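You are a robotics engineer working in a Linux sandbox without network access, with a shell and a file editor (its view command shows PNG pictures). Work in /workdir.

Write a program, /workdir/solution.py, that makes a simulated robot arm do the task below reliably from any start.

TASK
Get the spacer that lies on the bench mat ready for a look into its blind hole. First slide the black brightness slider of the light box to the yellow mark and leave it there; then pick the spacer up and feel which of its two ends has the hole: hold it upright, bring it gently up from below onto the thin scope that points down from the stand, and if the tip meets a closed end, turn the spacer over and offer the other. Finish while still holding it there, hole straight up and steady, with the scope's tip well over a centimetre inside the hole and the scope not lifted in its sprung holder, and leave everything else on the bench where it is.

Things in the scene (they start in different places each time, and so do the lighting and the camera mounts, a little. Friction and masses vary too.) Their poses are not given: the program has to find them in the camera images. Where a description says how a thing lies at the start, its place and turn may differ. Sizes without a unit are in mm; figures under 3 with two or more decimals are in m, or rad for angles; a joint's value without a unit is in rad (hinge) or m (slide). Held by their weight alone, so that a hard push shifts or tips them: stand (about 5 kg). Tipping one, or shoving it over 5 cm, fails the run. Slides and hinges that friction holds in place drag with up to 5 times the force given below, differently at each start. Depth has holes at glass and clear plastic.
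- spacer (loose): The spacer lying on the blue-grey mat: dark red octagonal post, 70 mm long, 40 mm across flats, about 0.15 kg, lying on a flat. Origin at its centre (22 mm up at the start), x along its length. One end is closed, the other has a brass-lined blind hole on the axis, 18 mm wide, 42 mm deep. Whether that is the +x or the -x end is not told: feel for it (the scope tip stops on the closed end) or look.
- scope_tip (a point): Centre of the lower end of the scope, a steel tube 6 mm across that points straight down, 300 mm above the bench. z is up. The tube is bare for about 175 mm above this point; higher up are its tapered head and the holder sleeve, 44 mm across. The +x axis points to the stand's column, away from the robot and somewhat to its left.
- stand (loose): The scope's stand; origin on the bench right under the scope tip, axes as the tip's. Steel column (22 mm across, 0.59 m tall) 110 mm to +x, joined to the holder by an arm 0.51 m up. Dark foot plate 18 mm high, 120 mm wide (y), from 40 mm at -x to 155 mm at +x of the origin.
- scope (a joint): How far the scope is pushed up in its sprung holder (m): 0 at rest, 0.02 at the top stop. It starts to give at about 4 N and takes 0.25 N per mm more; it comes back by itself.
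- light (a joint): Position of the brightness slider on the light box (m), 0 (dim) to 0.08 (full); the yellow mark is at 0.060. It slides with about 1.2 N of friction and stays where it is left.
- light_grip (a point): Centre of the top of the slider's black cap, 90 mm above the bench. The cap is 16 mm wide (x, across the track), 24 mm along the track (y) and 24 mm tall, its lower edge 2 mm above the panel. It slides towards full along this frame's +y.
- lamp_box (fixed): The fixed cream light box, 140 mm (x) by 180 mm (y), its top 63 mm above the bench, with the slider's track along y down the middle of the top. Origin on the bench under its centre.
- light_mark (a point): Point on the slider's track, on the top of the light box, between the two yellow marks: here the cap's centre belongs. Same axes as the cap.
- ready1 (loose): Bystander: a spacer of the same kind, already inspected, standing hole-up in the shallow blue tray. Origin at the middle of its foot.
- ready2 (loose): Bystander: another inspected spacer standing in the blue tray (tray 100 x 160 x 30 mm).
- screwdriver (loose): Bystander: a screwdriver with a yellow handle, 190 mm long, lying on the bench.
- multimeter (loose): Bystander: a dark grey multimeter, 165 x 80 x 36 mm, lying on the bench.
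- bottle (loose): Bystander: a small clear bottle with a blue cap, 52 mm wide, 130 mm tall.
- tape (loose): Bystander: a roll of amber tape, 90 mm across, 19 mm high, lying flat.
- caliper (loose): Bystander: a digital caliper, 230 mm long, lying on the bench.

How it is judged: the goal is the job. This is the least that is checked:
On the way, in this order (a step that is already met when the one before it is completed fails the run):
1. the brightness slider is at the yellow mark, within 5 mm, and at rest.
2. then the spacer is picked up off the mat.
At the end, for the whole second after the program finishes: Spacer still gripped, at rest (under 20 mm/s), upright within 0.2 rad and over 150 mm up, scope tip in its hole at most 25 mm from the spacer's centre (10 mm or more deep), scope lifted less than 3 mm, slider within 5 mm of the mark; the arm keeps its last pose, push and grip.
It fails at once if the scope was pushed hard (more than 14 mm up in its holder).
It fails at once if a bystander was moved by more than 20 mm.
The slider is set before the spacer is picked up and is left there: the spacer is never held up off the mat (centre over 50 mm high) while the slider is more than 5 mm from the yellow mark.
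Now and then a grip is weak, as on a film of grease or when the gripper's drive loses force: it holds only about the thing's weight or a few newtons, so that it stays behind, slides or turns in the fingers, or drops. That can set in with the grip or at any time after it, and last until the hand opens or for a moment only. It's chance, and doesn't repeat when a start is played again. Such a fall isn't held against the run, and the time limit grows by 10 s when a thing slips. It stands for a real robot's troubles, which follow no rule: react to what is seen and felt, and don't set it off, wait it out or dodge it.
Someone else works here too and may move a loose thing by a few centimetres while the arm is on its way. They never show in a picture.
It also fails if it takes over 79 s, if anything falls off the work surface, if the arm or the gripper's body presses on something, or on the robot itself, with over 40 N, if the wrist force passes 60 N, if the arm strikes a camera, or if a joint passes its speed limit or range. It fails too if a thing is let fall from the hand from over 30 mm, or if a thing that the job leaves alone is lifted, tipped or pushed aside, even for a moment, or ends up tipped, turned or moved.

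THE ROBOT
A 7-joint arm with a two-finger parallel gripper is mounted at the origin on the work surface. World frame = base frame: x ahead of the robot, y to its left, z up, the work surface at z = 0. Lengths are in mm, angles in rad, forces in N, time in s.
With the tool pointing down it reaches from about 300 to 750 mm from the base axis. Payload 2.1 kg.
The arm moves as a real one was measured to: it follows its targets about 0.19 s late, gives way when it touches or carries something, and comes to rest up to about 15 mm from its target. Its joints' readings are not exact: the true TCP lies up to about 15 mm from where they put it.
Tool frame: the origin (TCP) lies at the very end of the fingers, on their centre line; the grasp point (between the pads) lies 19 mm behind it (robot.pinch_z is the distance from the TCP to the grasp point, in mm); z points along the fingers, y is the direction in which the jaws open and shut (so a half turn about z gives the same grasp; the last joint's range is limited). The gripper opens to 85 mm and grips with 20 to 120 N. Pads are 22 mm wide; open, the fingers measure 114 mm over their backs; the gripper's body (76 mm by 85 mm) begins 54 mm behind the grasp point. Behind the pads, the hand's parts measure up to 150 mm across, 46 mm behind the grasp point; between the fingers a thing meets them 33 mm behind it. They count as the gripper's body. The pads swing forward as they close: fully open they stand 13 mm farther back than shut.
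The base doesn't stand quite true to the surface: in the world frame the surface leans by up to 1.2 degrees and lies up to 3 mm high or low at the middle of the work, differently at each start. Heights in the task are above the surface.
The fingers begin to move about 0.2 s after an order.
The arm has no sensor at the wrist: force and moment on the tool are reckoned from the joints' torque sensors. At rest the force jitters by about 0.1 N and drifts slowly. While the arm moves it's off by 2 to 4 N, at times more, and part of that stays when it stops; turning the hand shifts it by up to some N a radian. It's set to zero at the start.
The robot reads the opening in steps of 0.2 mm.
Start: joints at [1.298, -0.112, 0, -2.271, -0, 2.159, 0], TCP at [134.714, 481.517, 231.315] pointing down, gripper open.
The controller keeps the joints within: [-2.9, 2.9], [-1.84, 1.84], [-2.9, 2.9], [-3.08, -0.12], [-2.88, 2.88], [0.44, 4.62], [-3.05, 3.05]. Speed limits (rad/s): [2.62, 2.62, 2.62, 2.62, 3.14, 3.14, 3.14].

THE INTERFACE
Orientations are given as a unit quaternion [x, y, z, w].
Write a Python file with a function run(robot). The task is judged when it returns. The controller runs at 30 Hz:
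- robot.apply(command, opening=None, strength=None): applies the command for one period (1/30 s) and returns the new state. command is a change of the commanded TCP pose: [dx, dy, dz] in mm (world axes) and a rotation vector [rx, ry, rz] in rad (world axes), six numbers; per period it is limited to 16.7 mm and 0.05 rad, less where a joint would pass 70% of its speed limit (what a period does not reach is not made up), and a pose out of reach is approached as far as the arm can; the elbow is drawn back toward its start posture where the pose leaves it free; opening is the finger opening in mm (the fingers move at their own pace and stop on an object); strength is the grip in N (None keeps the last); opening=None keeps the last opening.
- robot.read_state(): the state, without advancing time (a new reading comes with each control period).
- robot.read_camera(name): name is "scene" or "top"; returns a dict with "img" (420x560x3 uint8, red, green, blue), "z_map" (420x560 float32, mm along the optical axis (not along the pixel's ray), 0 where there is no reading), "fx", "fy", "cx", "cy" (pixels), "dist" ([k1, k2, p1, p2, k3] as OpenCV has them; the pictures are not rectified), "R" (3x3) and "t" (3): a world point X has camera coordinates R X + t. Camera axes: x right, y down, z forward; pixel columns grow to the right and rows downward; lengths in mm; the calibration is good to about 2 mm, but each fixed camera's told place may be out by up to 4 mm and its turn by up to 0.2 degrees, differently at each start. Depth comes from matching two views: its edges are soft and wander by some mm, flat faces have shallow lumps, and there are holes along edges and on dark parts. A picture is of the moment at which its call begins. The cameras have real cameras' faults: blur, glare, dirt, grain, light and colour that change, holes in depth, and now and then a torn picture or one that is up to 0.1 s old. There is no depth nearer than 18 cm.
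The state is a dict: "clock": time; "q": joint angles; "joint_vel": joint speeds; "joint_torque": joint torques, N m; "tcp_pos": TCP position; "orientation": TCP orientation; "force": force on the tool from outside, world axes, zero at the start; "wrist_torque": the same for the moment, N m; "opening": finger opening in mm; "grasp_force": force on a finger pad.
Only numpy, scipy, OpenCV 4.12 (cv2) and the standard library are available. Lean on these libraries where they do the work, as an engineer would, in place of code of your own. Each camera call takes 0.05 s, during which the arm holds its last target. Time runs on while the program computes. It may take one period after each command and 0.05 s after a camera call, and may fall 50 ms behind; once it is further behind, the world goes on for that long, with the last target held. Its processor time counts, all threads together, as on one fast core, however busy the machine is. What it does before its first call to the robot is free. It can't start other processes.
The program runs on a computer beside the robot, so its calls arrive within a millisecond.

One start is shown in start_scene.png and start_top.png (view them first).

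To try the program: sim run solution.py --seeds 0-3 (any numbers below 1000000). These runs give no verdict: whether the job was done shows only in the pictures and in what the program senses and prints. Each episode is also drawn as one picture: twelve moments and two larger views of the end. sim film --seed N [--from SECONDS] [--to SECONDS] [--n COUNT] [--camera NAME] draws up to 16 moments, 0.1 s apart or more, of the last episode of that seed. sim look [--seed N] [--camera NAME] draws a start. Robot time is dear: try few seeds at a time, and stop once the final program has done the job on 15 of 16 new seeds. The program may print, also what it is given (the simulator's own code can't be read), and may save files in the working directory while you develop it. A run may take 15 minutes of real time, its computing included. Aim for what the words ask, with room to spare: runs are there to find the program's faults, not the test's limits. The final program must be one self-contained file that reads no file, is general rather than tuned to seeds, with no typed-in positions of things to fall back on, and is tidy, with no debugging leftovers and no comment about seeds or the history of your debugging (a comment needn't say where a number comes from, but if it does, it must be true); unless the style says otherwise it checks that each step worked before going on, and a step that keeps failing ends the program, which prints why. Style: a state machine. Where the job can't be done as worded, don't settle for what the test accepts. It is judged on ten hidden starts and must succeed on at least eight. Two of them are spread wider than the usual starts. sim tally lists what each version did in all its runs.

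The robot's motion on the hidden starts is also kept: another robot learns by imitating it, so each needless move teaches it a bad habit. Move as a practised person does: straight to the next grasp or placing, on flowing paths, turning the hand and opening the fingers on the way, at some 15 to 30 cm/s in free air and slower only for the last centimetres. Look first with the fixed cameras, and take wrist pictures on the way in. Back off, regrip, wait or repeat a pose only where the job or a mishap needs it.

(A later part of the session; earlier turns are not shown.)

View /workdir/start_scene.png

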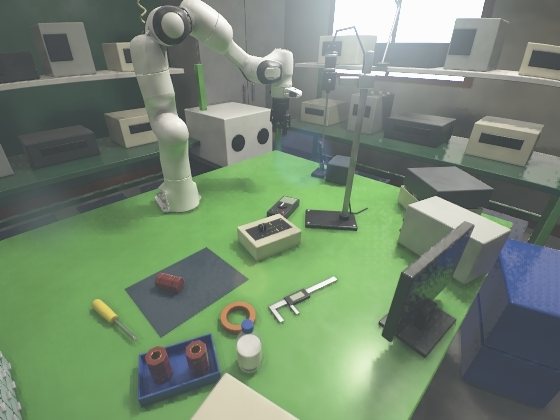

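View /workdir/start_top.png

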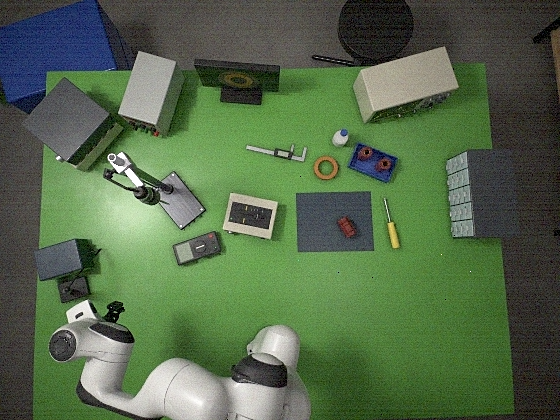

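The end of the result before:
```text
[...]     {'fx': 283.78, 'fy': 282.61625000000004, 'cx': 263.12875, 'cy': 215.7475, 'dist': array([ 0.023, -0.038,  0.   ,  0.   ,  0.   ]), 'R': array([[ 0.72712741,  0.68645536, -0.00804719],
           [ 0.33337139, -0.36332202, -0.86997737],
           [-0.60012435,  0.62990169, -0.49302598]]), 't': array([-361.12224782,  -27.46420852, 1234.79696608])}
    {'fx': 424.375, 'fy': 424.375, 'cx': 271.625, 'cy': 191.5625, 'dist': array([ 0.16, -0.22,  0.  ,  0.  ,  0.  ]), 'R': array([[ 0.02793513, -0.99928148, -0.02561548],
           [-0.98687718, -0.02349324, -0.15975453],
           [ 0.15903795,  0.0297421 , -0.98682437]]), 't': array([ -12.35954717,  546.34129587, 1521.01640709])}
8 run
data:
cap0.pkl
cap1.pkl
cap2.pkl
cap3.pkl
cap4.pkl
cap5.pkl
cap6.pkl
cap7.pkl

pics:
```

```bash
cd /workdir; cat > v.py <<'E'
import pickle,numpy as np,cv2
D=[pickle.load(open(f'data/cap{i}.pkl','rb')) for i in range(8)]
for c in('scene','top'):
    ims=[d[c][0]['img'][:,:,::-1] for d in D]
    cv2.imwrite(f'pics/all_{c}.png',np.vstack([np.hstack(ims[0:3]),np.hstack(ims[3:6]),np.hstack(ims[6:8]+[ims[0]*0])]))
E
python3 v.py; ls pics
```

View /workdir/pics/all_scene.png

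View /workdir/pics/all_top.png

```text
all_scene.png
all_top.png
```

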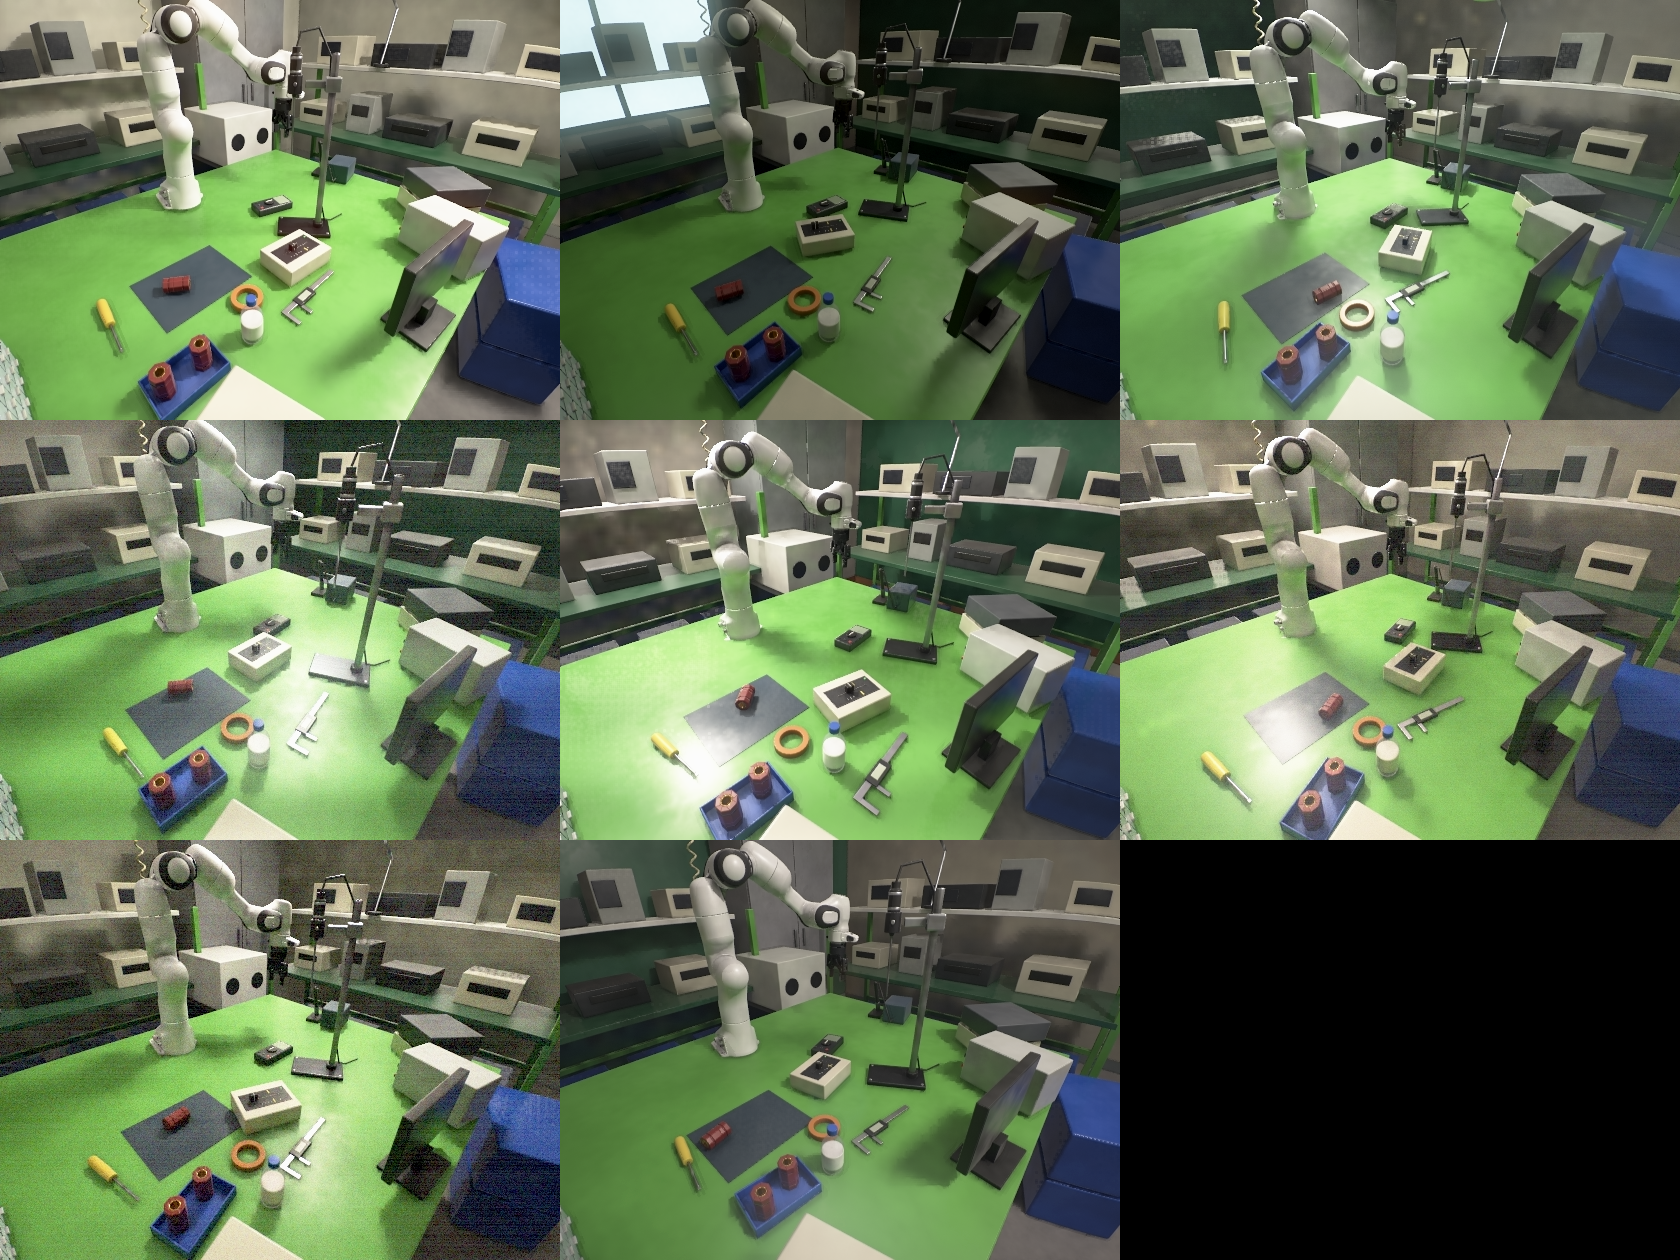

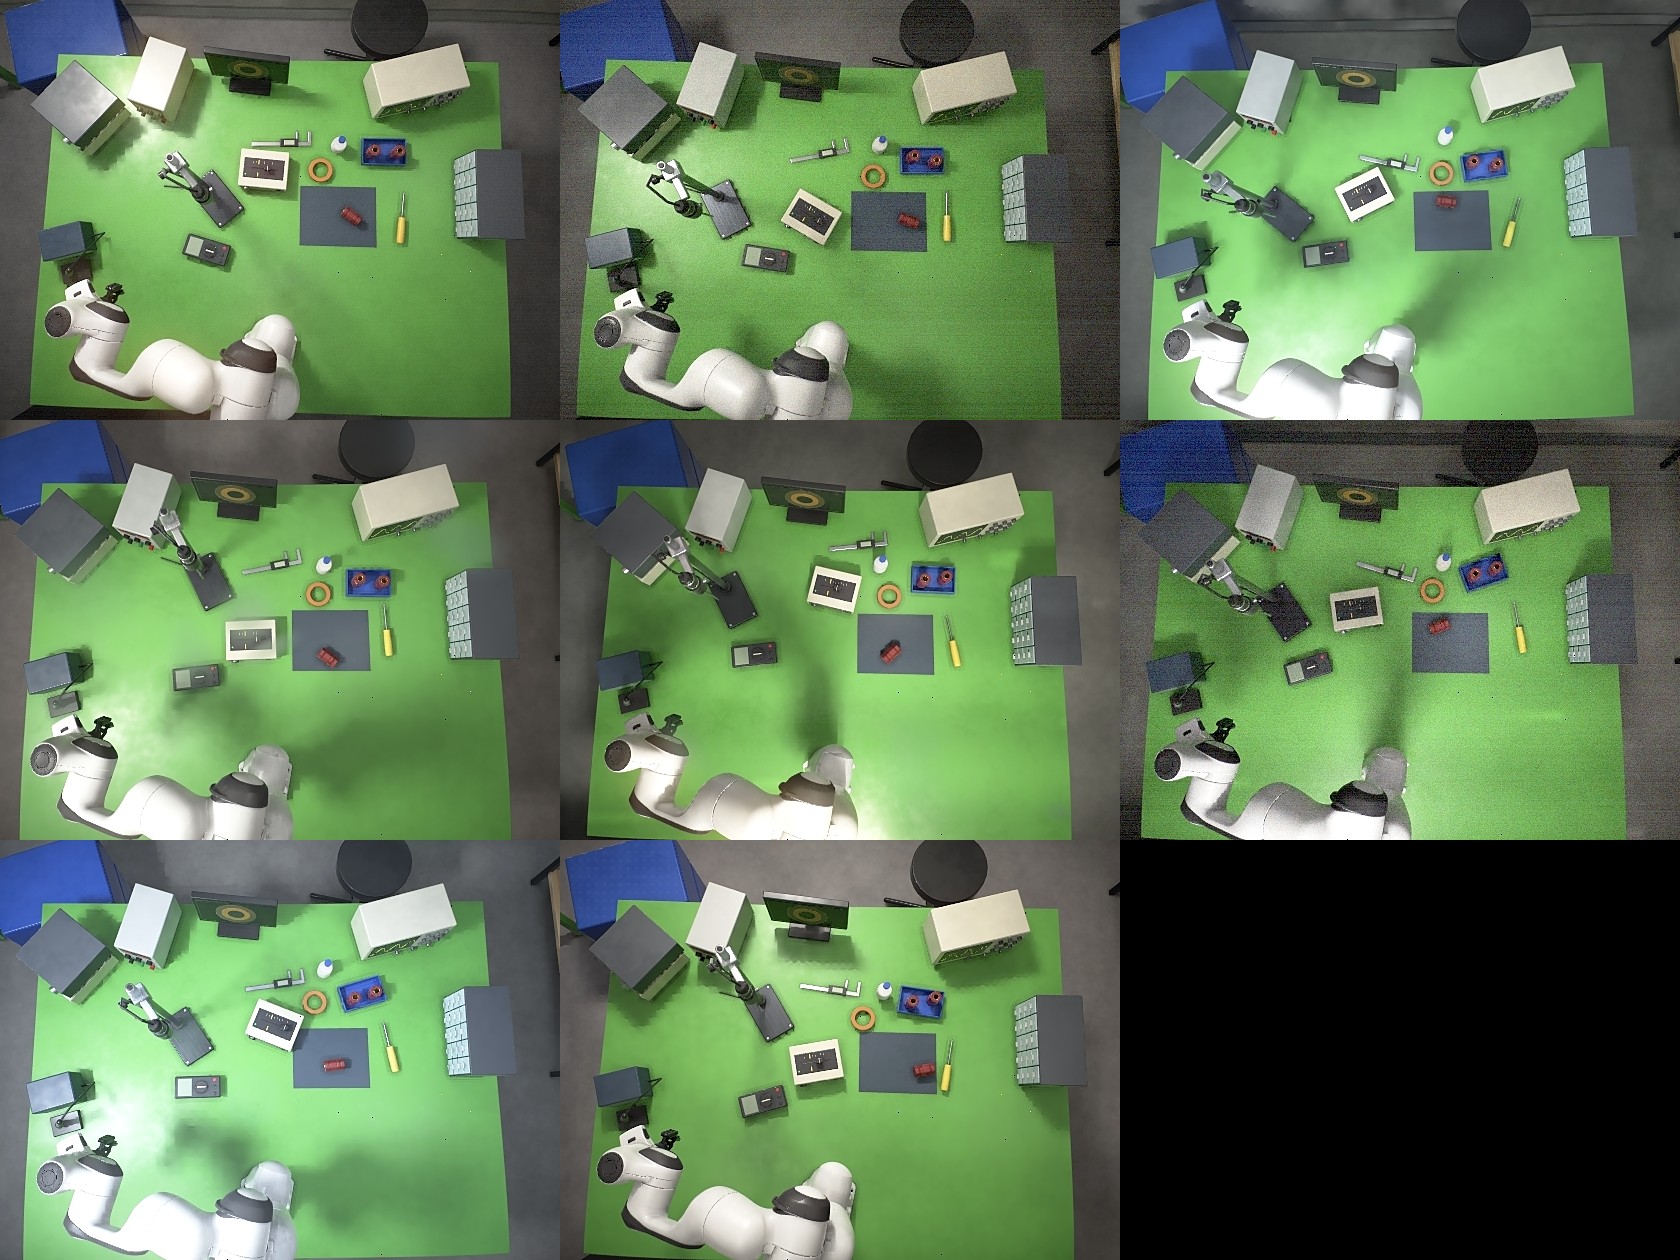

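```bash
cd /workdir; cat > u.py <<'E'
import pickle,numpy as np,cv2
def load(i): return pickle.load(open(f'data/cap{i}.pkl','rb'))
def K(f): return np.array([[f['fx'],0,f['cx']],[0,f['fy'],f['cy']],[0,0,1]])
def rays(f):
    v,u=np.mgrid[:420,:560]
    p=cv2.undistortPoints(np.stack([u,v],-1).reshape(-1,1,2).astype(np.float64),K(f),np.array(f['dist'])).reshape(420,560,2)
    return np.dstack([p,np.ones((420,560))])
def cloud(f,z=None):
    z=f['z_map'] if z is None else z
    X=(rays(f)*z[...,None]-f['t'])@f['R']
    X[z==0]=np.nan
    return X
def proj(f,X):
    X=np.asarray(X,float)
    return cv2.projectPoints(X.reshape(-1,3),cv2.Rodrigues(f['R'])[0],f['t'],K(f),np.array(f['dist']))[0].reshape(X.shape[:-1]+(2,))
def cm(a,lo,hi):
    im=cv2.applyColorMap(np.clip(np.nan_to_num((a-lo)/(hi-lo))*255,0,255).astype(np.uint8),cv2.COLORMAP_TURBO); im[np.isnan(a)]=0; return im
def up(a,k,i=cv2.INTER_CUBIC): return cv2.resize(a,None,fx=k,fy=k,interpolation=i)
E
cat > v.py <<'E'
from u import *
d=load(0)
rows=[]
for c,(x0,x1,y0,y1) in(('scene',(130,370,10,330)),('top',(140,400,120,280))):
    f=d[c][0]; X=cloud(f); print(c,-f['R'].T@f['t'])
    k=3 if c=='scene' else 4
    a=up(f['img'][y0:y1,x0:x1,::-1],k); b=up(cm(X[y0:y1,x0:x1,2],-20,120) if c=='top' else cm(np.where(f['z_map']>0,f['z_map'],np.nan)[y0:y1,x0:x1],500,1500),k,cv2.INTER_NEAREST)
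    cv2.imwrite(f'pics/z_{c}.png',np.hstack([a,b]) if c=='scene' else np.vstack([a,b]))
E
python3 v.py
```

View /workdir/pics/z_scene.png

View /workdir/pics/z_top.png

```text
scene [1031.75976985 -528.17077259  614.89459193]
top [ 304.81557752  -19.10747353 1604.0381302 ]
```

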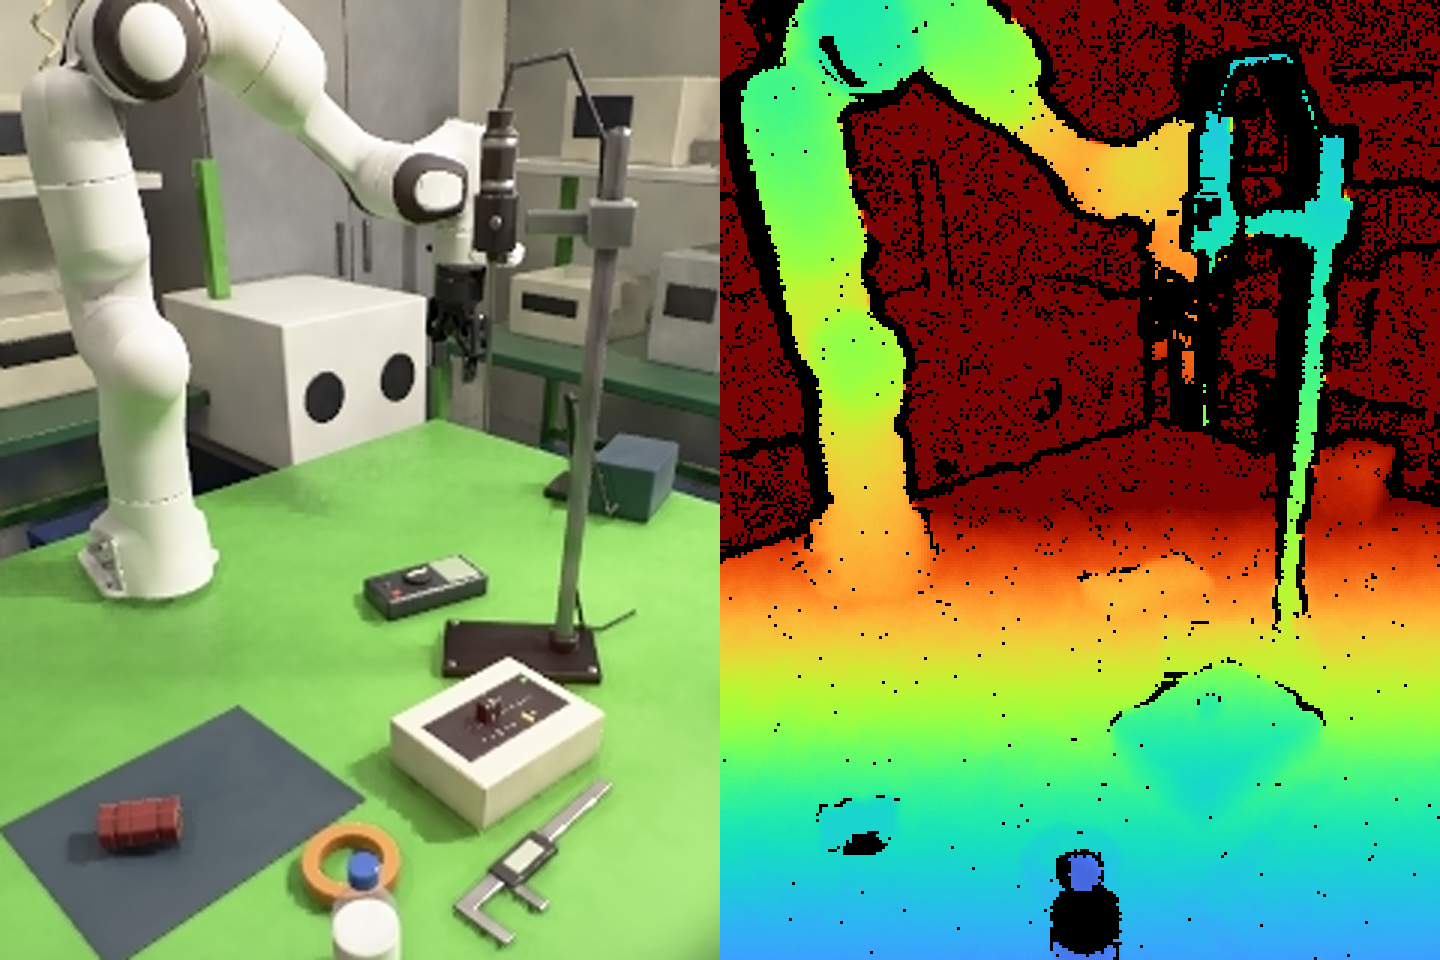

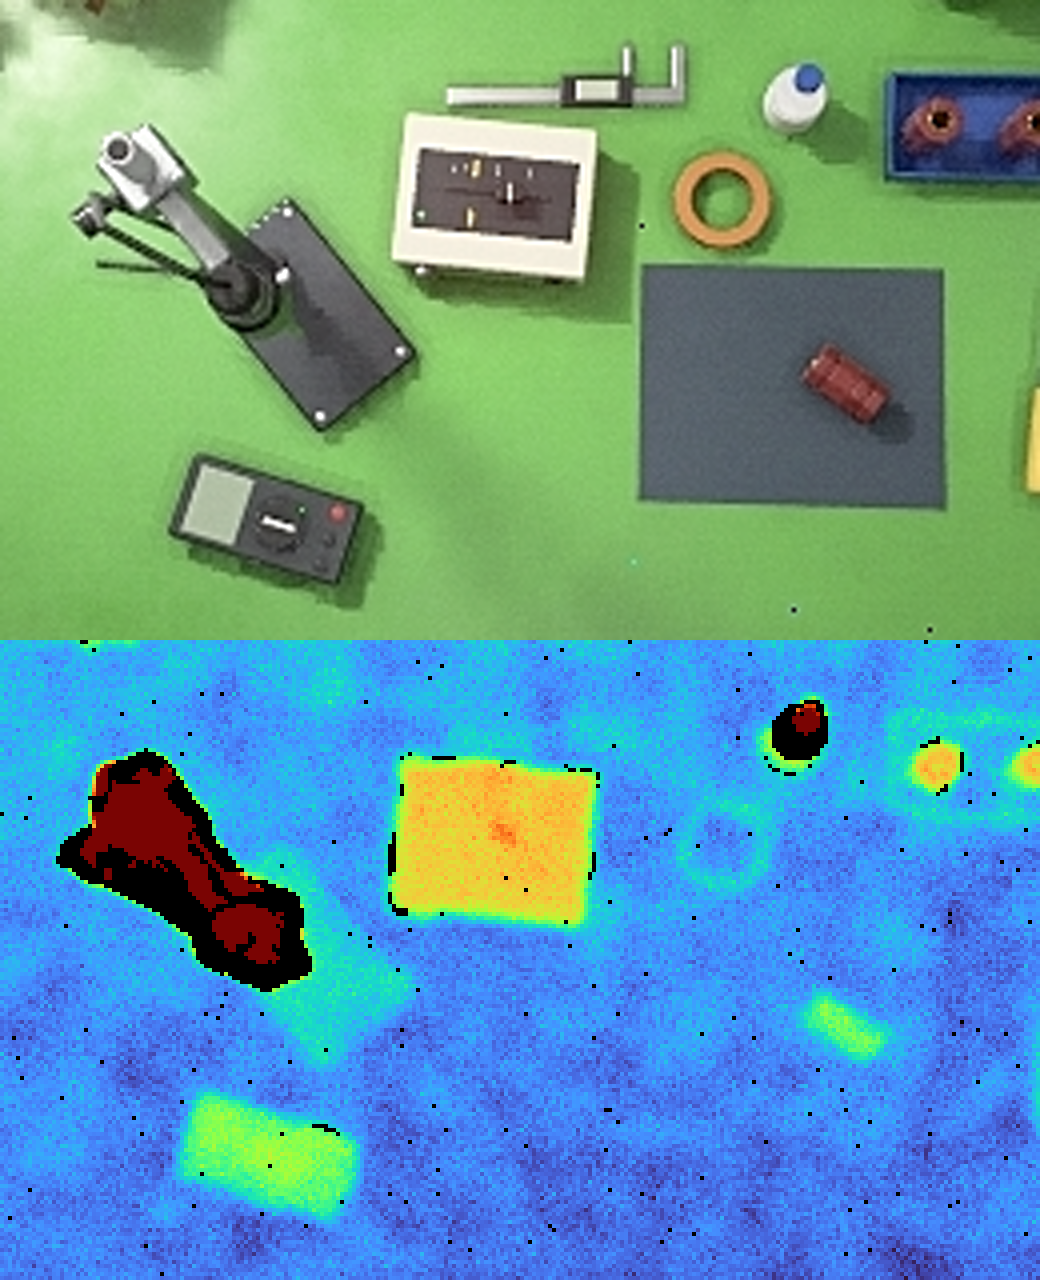

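```bash
cd /workdir; cat > v.py <<'E'
from u import *
def plane(f,X):
    m=np.isfinite(X[...,0])&(X[...,0]>100)&(X[...,0]<800)&(abs(X[...,1])<550)&(abs(X[...,2])<30)
    P=X[m]; A=np.c_[P[:,:2]-[450,0],np.ones(len(P))]; k=np.ones(len(P),bool)
    for s in(12,8,6,5):
        c=np.linalg.lstsq(A[k],P[k,2],rcond=None)[0]; k=abs(A@c-P[:,2])<s
    return c,np.std((A@c-P[:,2])[k])
rows=[];rows2=[]
for i in range(8):
    d=load(i); pl={}
    for c in('top','scene'):
        f=d[c][0]; X=cloud(f); pl[c],s=plane(f,X); print(i,c,pl[c].round(4),s.round(1), 'frame diff',np.std((d[c][0]['z_map']-d[c][1]['z_map'])[(d[c][0]['z_map']>0)&(d[c][1]['z_map']>0)&(abs(X[...,2])<20)]).round(1))
    f=d['top'][0]; X=cloud(f); p=pl['top']; h=X[...,2]-((X[...,0]-450)*p[0]+X[...,1]*p[1]+p[2])
    m=((h>50)&(h<80)&(X[...,0]<750)&(X[...,0]>250)&(abs(X[...,1])<300)).astype(np.uint8)
    n,l,st,_=cv2.connectedComponentsWithStats(m); k=1+st[1:,4].argmax()
    (cx,cy),(w,hh),a=cv2.minAreaRect(X[l==k][:,:2].astype(np.float32)); a=np.radians(a)
    if w>hh:a+=np.pi/2
    a=(a+np.pi/2)%np.pi-np.pi/2
    print(cx,cy,w,hh,a)
    g=np.stack(np.meshgrid(np.arange(110,-110,-.6),np.arange(90,-90,-.6))[::-1],-1)
    R=np.array([[np.cos(a),-np.sin(a)],[np.sin(a),np.cos(a)]]); W=g@R.T+[cx,cy]
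    col=[]
    for c,z in(('top',64),('scene',64)):
        p=pl[c]; Z=(W[...,0]-450)*p[0]+W[...,1]*p[1]+p[2]+z
        uv=proj(d[c][0],np.dstack([W,Z])).astype(np.float32)
        im=np.mean([f['img'] for f in d[c]],0).astype(np.uint8)[:,:,::-1]
        col.append(cv2.remap(im,uv[...,0],uv[...,1],cv2.INTER_CUBIC))
    rows.append(np.vstack(col))
cv2.imwrite('pics/a.png',np.vstack([np.hstack(rows[:4]),np.hstack(rows[4:])]))
E
python3 v.py
```

View /workdir/pics/a.png

```text
0 top [2.2400e-02 4.4000e-03 4.9853e+00] 2.7 frame diff 6.2
0 scene [ 2.1500e-02  3.6000e-03 -5.9545e+00] 2.2 frame diff 5.2
604.337890625 38.0694694519043 173.46319580078125 141.45982360839844 -0.040944770179422996
1 top [0.0058 0.0126 3.6543] 2.7 frame diff 6.3
1 scene [ 3.2000e-03  1.6400e-02 -3.6818e+00] 2.1 frame diff 5.1
454.0901184082031 49.337684631347656 177.7962646484375 138.89892578125 -0.48718970165041675
2 top [-1.7500e-02  3.0000e-04 -2.0359e+00] 2.7 frame diff 6.1
2 scene [-0.0163 -0.0008  0.2547] 2.1 frame diff 5.6
536.2821044921875 89.15727233886719 139.6519775390625 182.26626586914062 0.4963542048831111
3 top [0.0016 0.0121 0.5903] 2.7 frame diff 5.9
3 scene [-3.60000e-03  1.34000e-02  1.07083e+01] 2.2 frame diff 5.3
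444.9119567871094 52.241451263427734 176.88729858398438 140.85890197753906 -0.0070296800133728965
4 top [-9.3000e-03 -1.2000e-03  7.5811e+00] 2.7 frame diff 6.0
4 scene [-1.4200e-02 -4.9000e-03  5.5082e+00] 2.1 frame diff 5.3
640.56298828125 -7.189842224121094 176.5200653076172 153.55995178222656 -0.24589738661417737
5 top [-0.0118  0.0015 -0.9143] 2.7 frame diff 6.1
5 scene [-1.1700e-02  4.3000e-03  5.4616e+00] 2.1 frame diff 5.4
557.6192016601562 103.87782287597656 132.41485595703125 183.53419494628906 0.09245140421550535
6 top [ 1.3000e-03  1.5700e-02 -3.8743e+00] 2.7 frame diff 6.1
6 scene [-1.3000e-03  1.4700e-02  2.9638e+00] 2.1 frame diff 5.6
560.62060546875 -33.90222930908203 180.529541015625 143.49900817871094 -0.395609517296017
7 top [0.0142 0.0152 0.7825] 2.7 frame diff 6.0
7 scene [0.0071 0.0167 5.4492] 2.0 frame diff 5.0
430.43597412109375 57.05458068847656 147.36228942871094 173.1011962890625 0.16176634678959512
```

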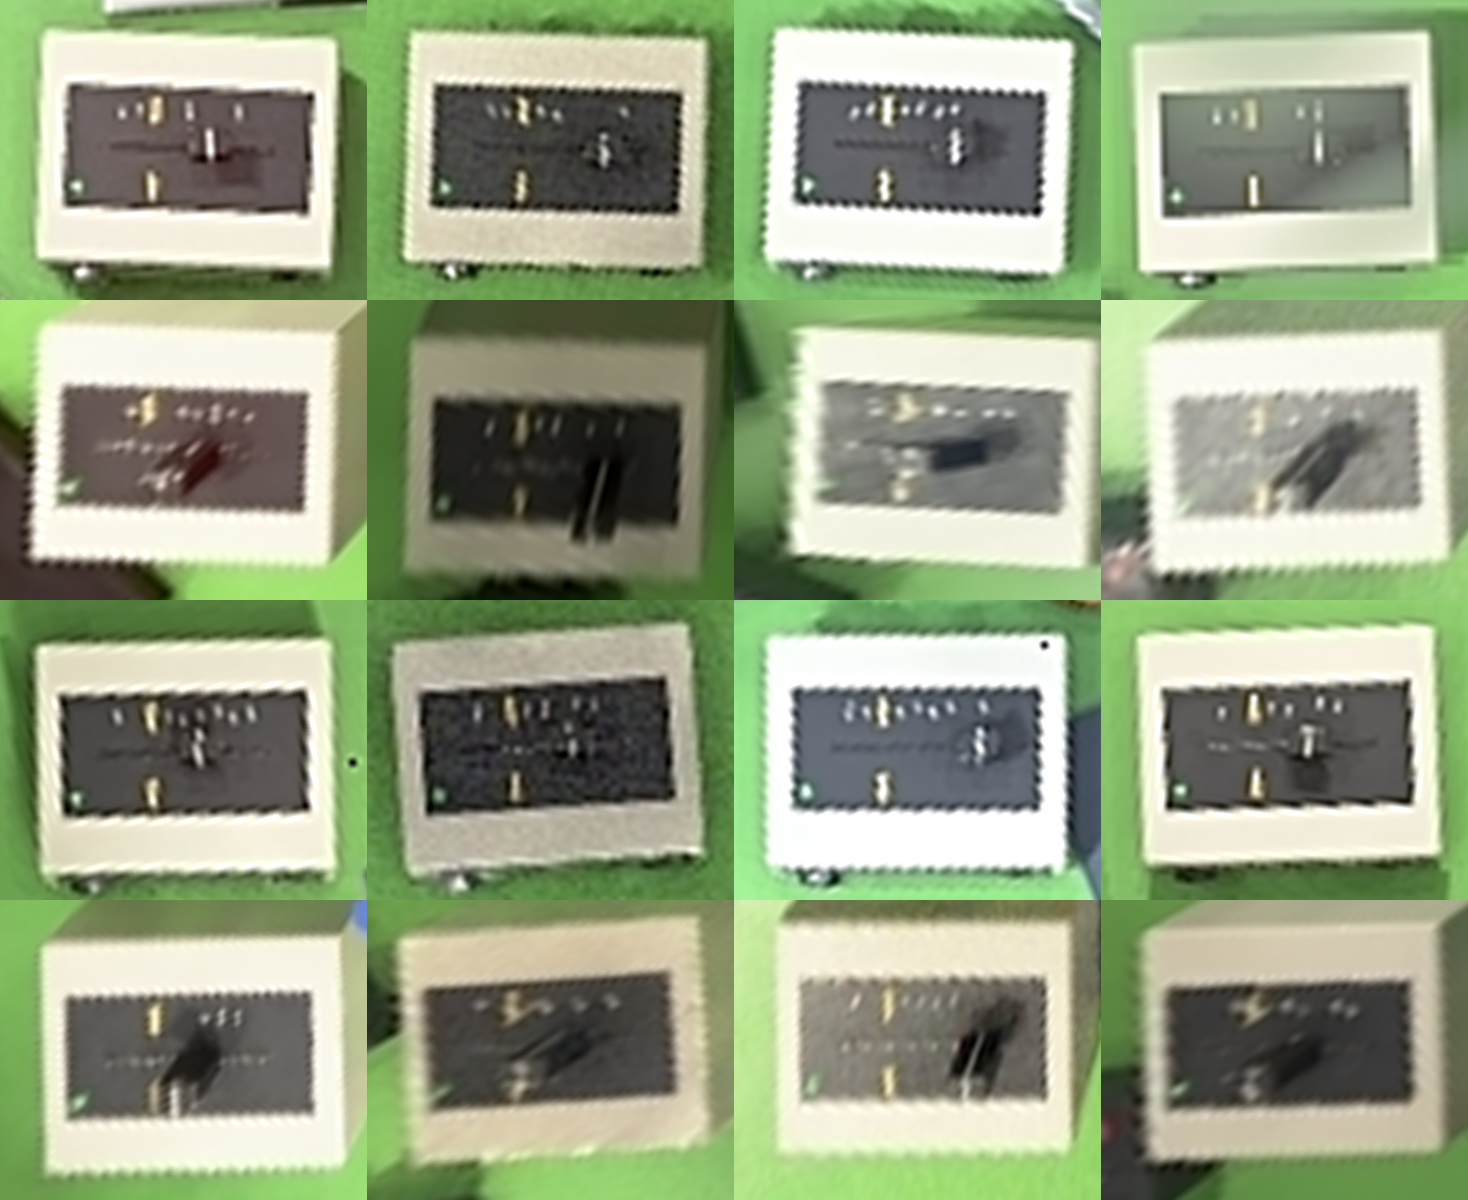

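```bash
cd /workdir; cat >> u.py <<'E'
from scipy.spatial.transform import Rotation as Rot
DH=[(0,333,0),(0,0,-np.pi/2),(0,316,np.pi/2),(82.5,0,np.pi/2),(-82.5,384,-np.pi/2),(0,0,np.pi/2),(88,0,np.pi/2)]
def fk(q,all=False):
    T=np.eye(4);Ts=[]
    for (a,d,al),t in zip(DH,q):
        ca,sa,c,s=np.cos(al),np.sin(al),np.cos(t),np.sin(t)
        T=T@np.array([[c,-s,0,a],[s*ca,c*ca,-sa,-d*sa],[s*sa,c*sa,ca,d*ca],[0,0,0,1]]);Ts.append(T)
    return Ts if all else T
def plane(X):
    m=np.isfinite(X[...,0])&(X[...,0]>100)&(X[...,0]<800)&(abs(X[...,1])<550)&(abs(X[...,2])<30)
    P=X[m]; A=np.c_[P[:,:2],np.ones(len(P))]; k=np.ones(len(P),bool)
    for s in(12,8,6,5):
        c=np.linalg.lstsq(A[k],P[k,2],rcond=None)[0]; k=abs(A@c-P[:,2])<s
    return c
E
cat > v.py <<'E'
from u import *
np.set_printoptions(precision=3,suppress=True)
s=load(0)['state']; T=fk(s['q']); E=np.eye(4);E[:3,:3]=Rot.from_quat(s['orientation']).as_matrix();E[:3,3]=s['tcp_pos']
print(np.linalg.inv(T)@E); print(E)
A=[];B=[]
for i in range(8):
    d=load(i); f=d['top'][0]; X=cloud(f)
    m=(X[...,2]>480)&(X[...,2]<560)&(X[...,0]>300)
    c=np.median(X[m],0); print(i,c)
    for cam,L,sz,cz in(('scene',A,(45,100),330),('top',B,(55,55),280)):
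        f=d[cam][0]; u,v=proj(f,[c[0],c[1],cz]).astype(int)
        if cam=='scene': v=125
        im=np.mean([f['img'] for f in d[cam]],0).astype(np.uint8)[:,:,::-1]
        if cam=='scene': L.append(up(im[10:270,u-50:u+35],4))
        else: L.append(up(im[v-50:v+50,u-50:u+50],4))
cv2.imwrite('pics/a.png',np.hstack(A[:5]));cv2.imwrite('pics/b.png',np.vstack([np.hstack(B[:4]),np.hstack(B[4:])]))
E
python3 v.py
```

View /workdir/pics/a.png

View /workdir/pics/b.png

```text
[[  1.    0.   -0.   -0. ]
 [ -0.    1.   -0.   -0. ]
 [  0.    0.    1.  280.4]
 [  0.    0.    0.    1. ]]
[[  0.27    0.963  -0.    134.608]
 [  0.963  -0.27   -0.001 480.998]
 [ -0.001  -0.     -1.    231.206]
 [  0.      0.      0.      1.   ]]
0 [505.706 229.979 526.782]
1 [504.914 367.789 531.606]
2 [497.141 407.424 522.514]
3 [695.558 219.289 527.46 ]
4 [628.916 387.269 526.104]
5 [572.524 389.482 522.282]
6 [551.674 299.631 527.918]
7 [633.896 248.026 528.417]
```

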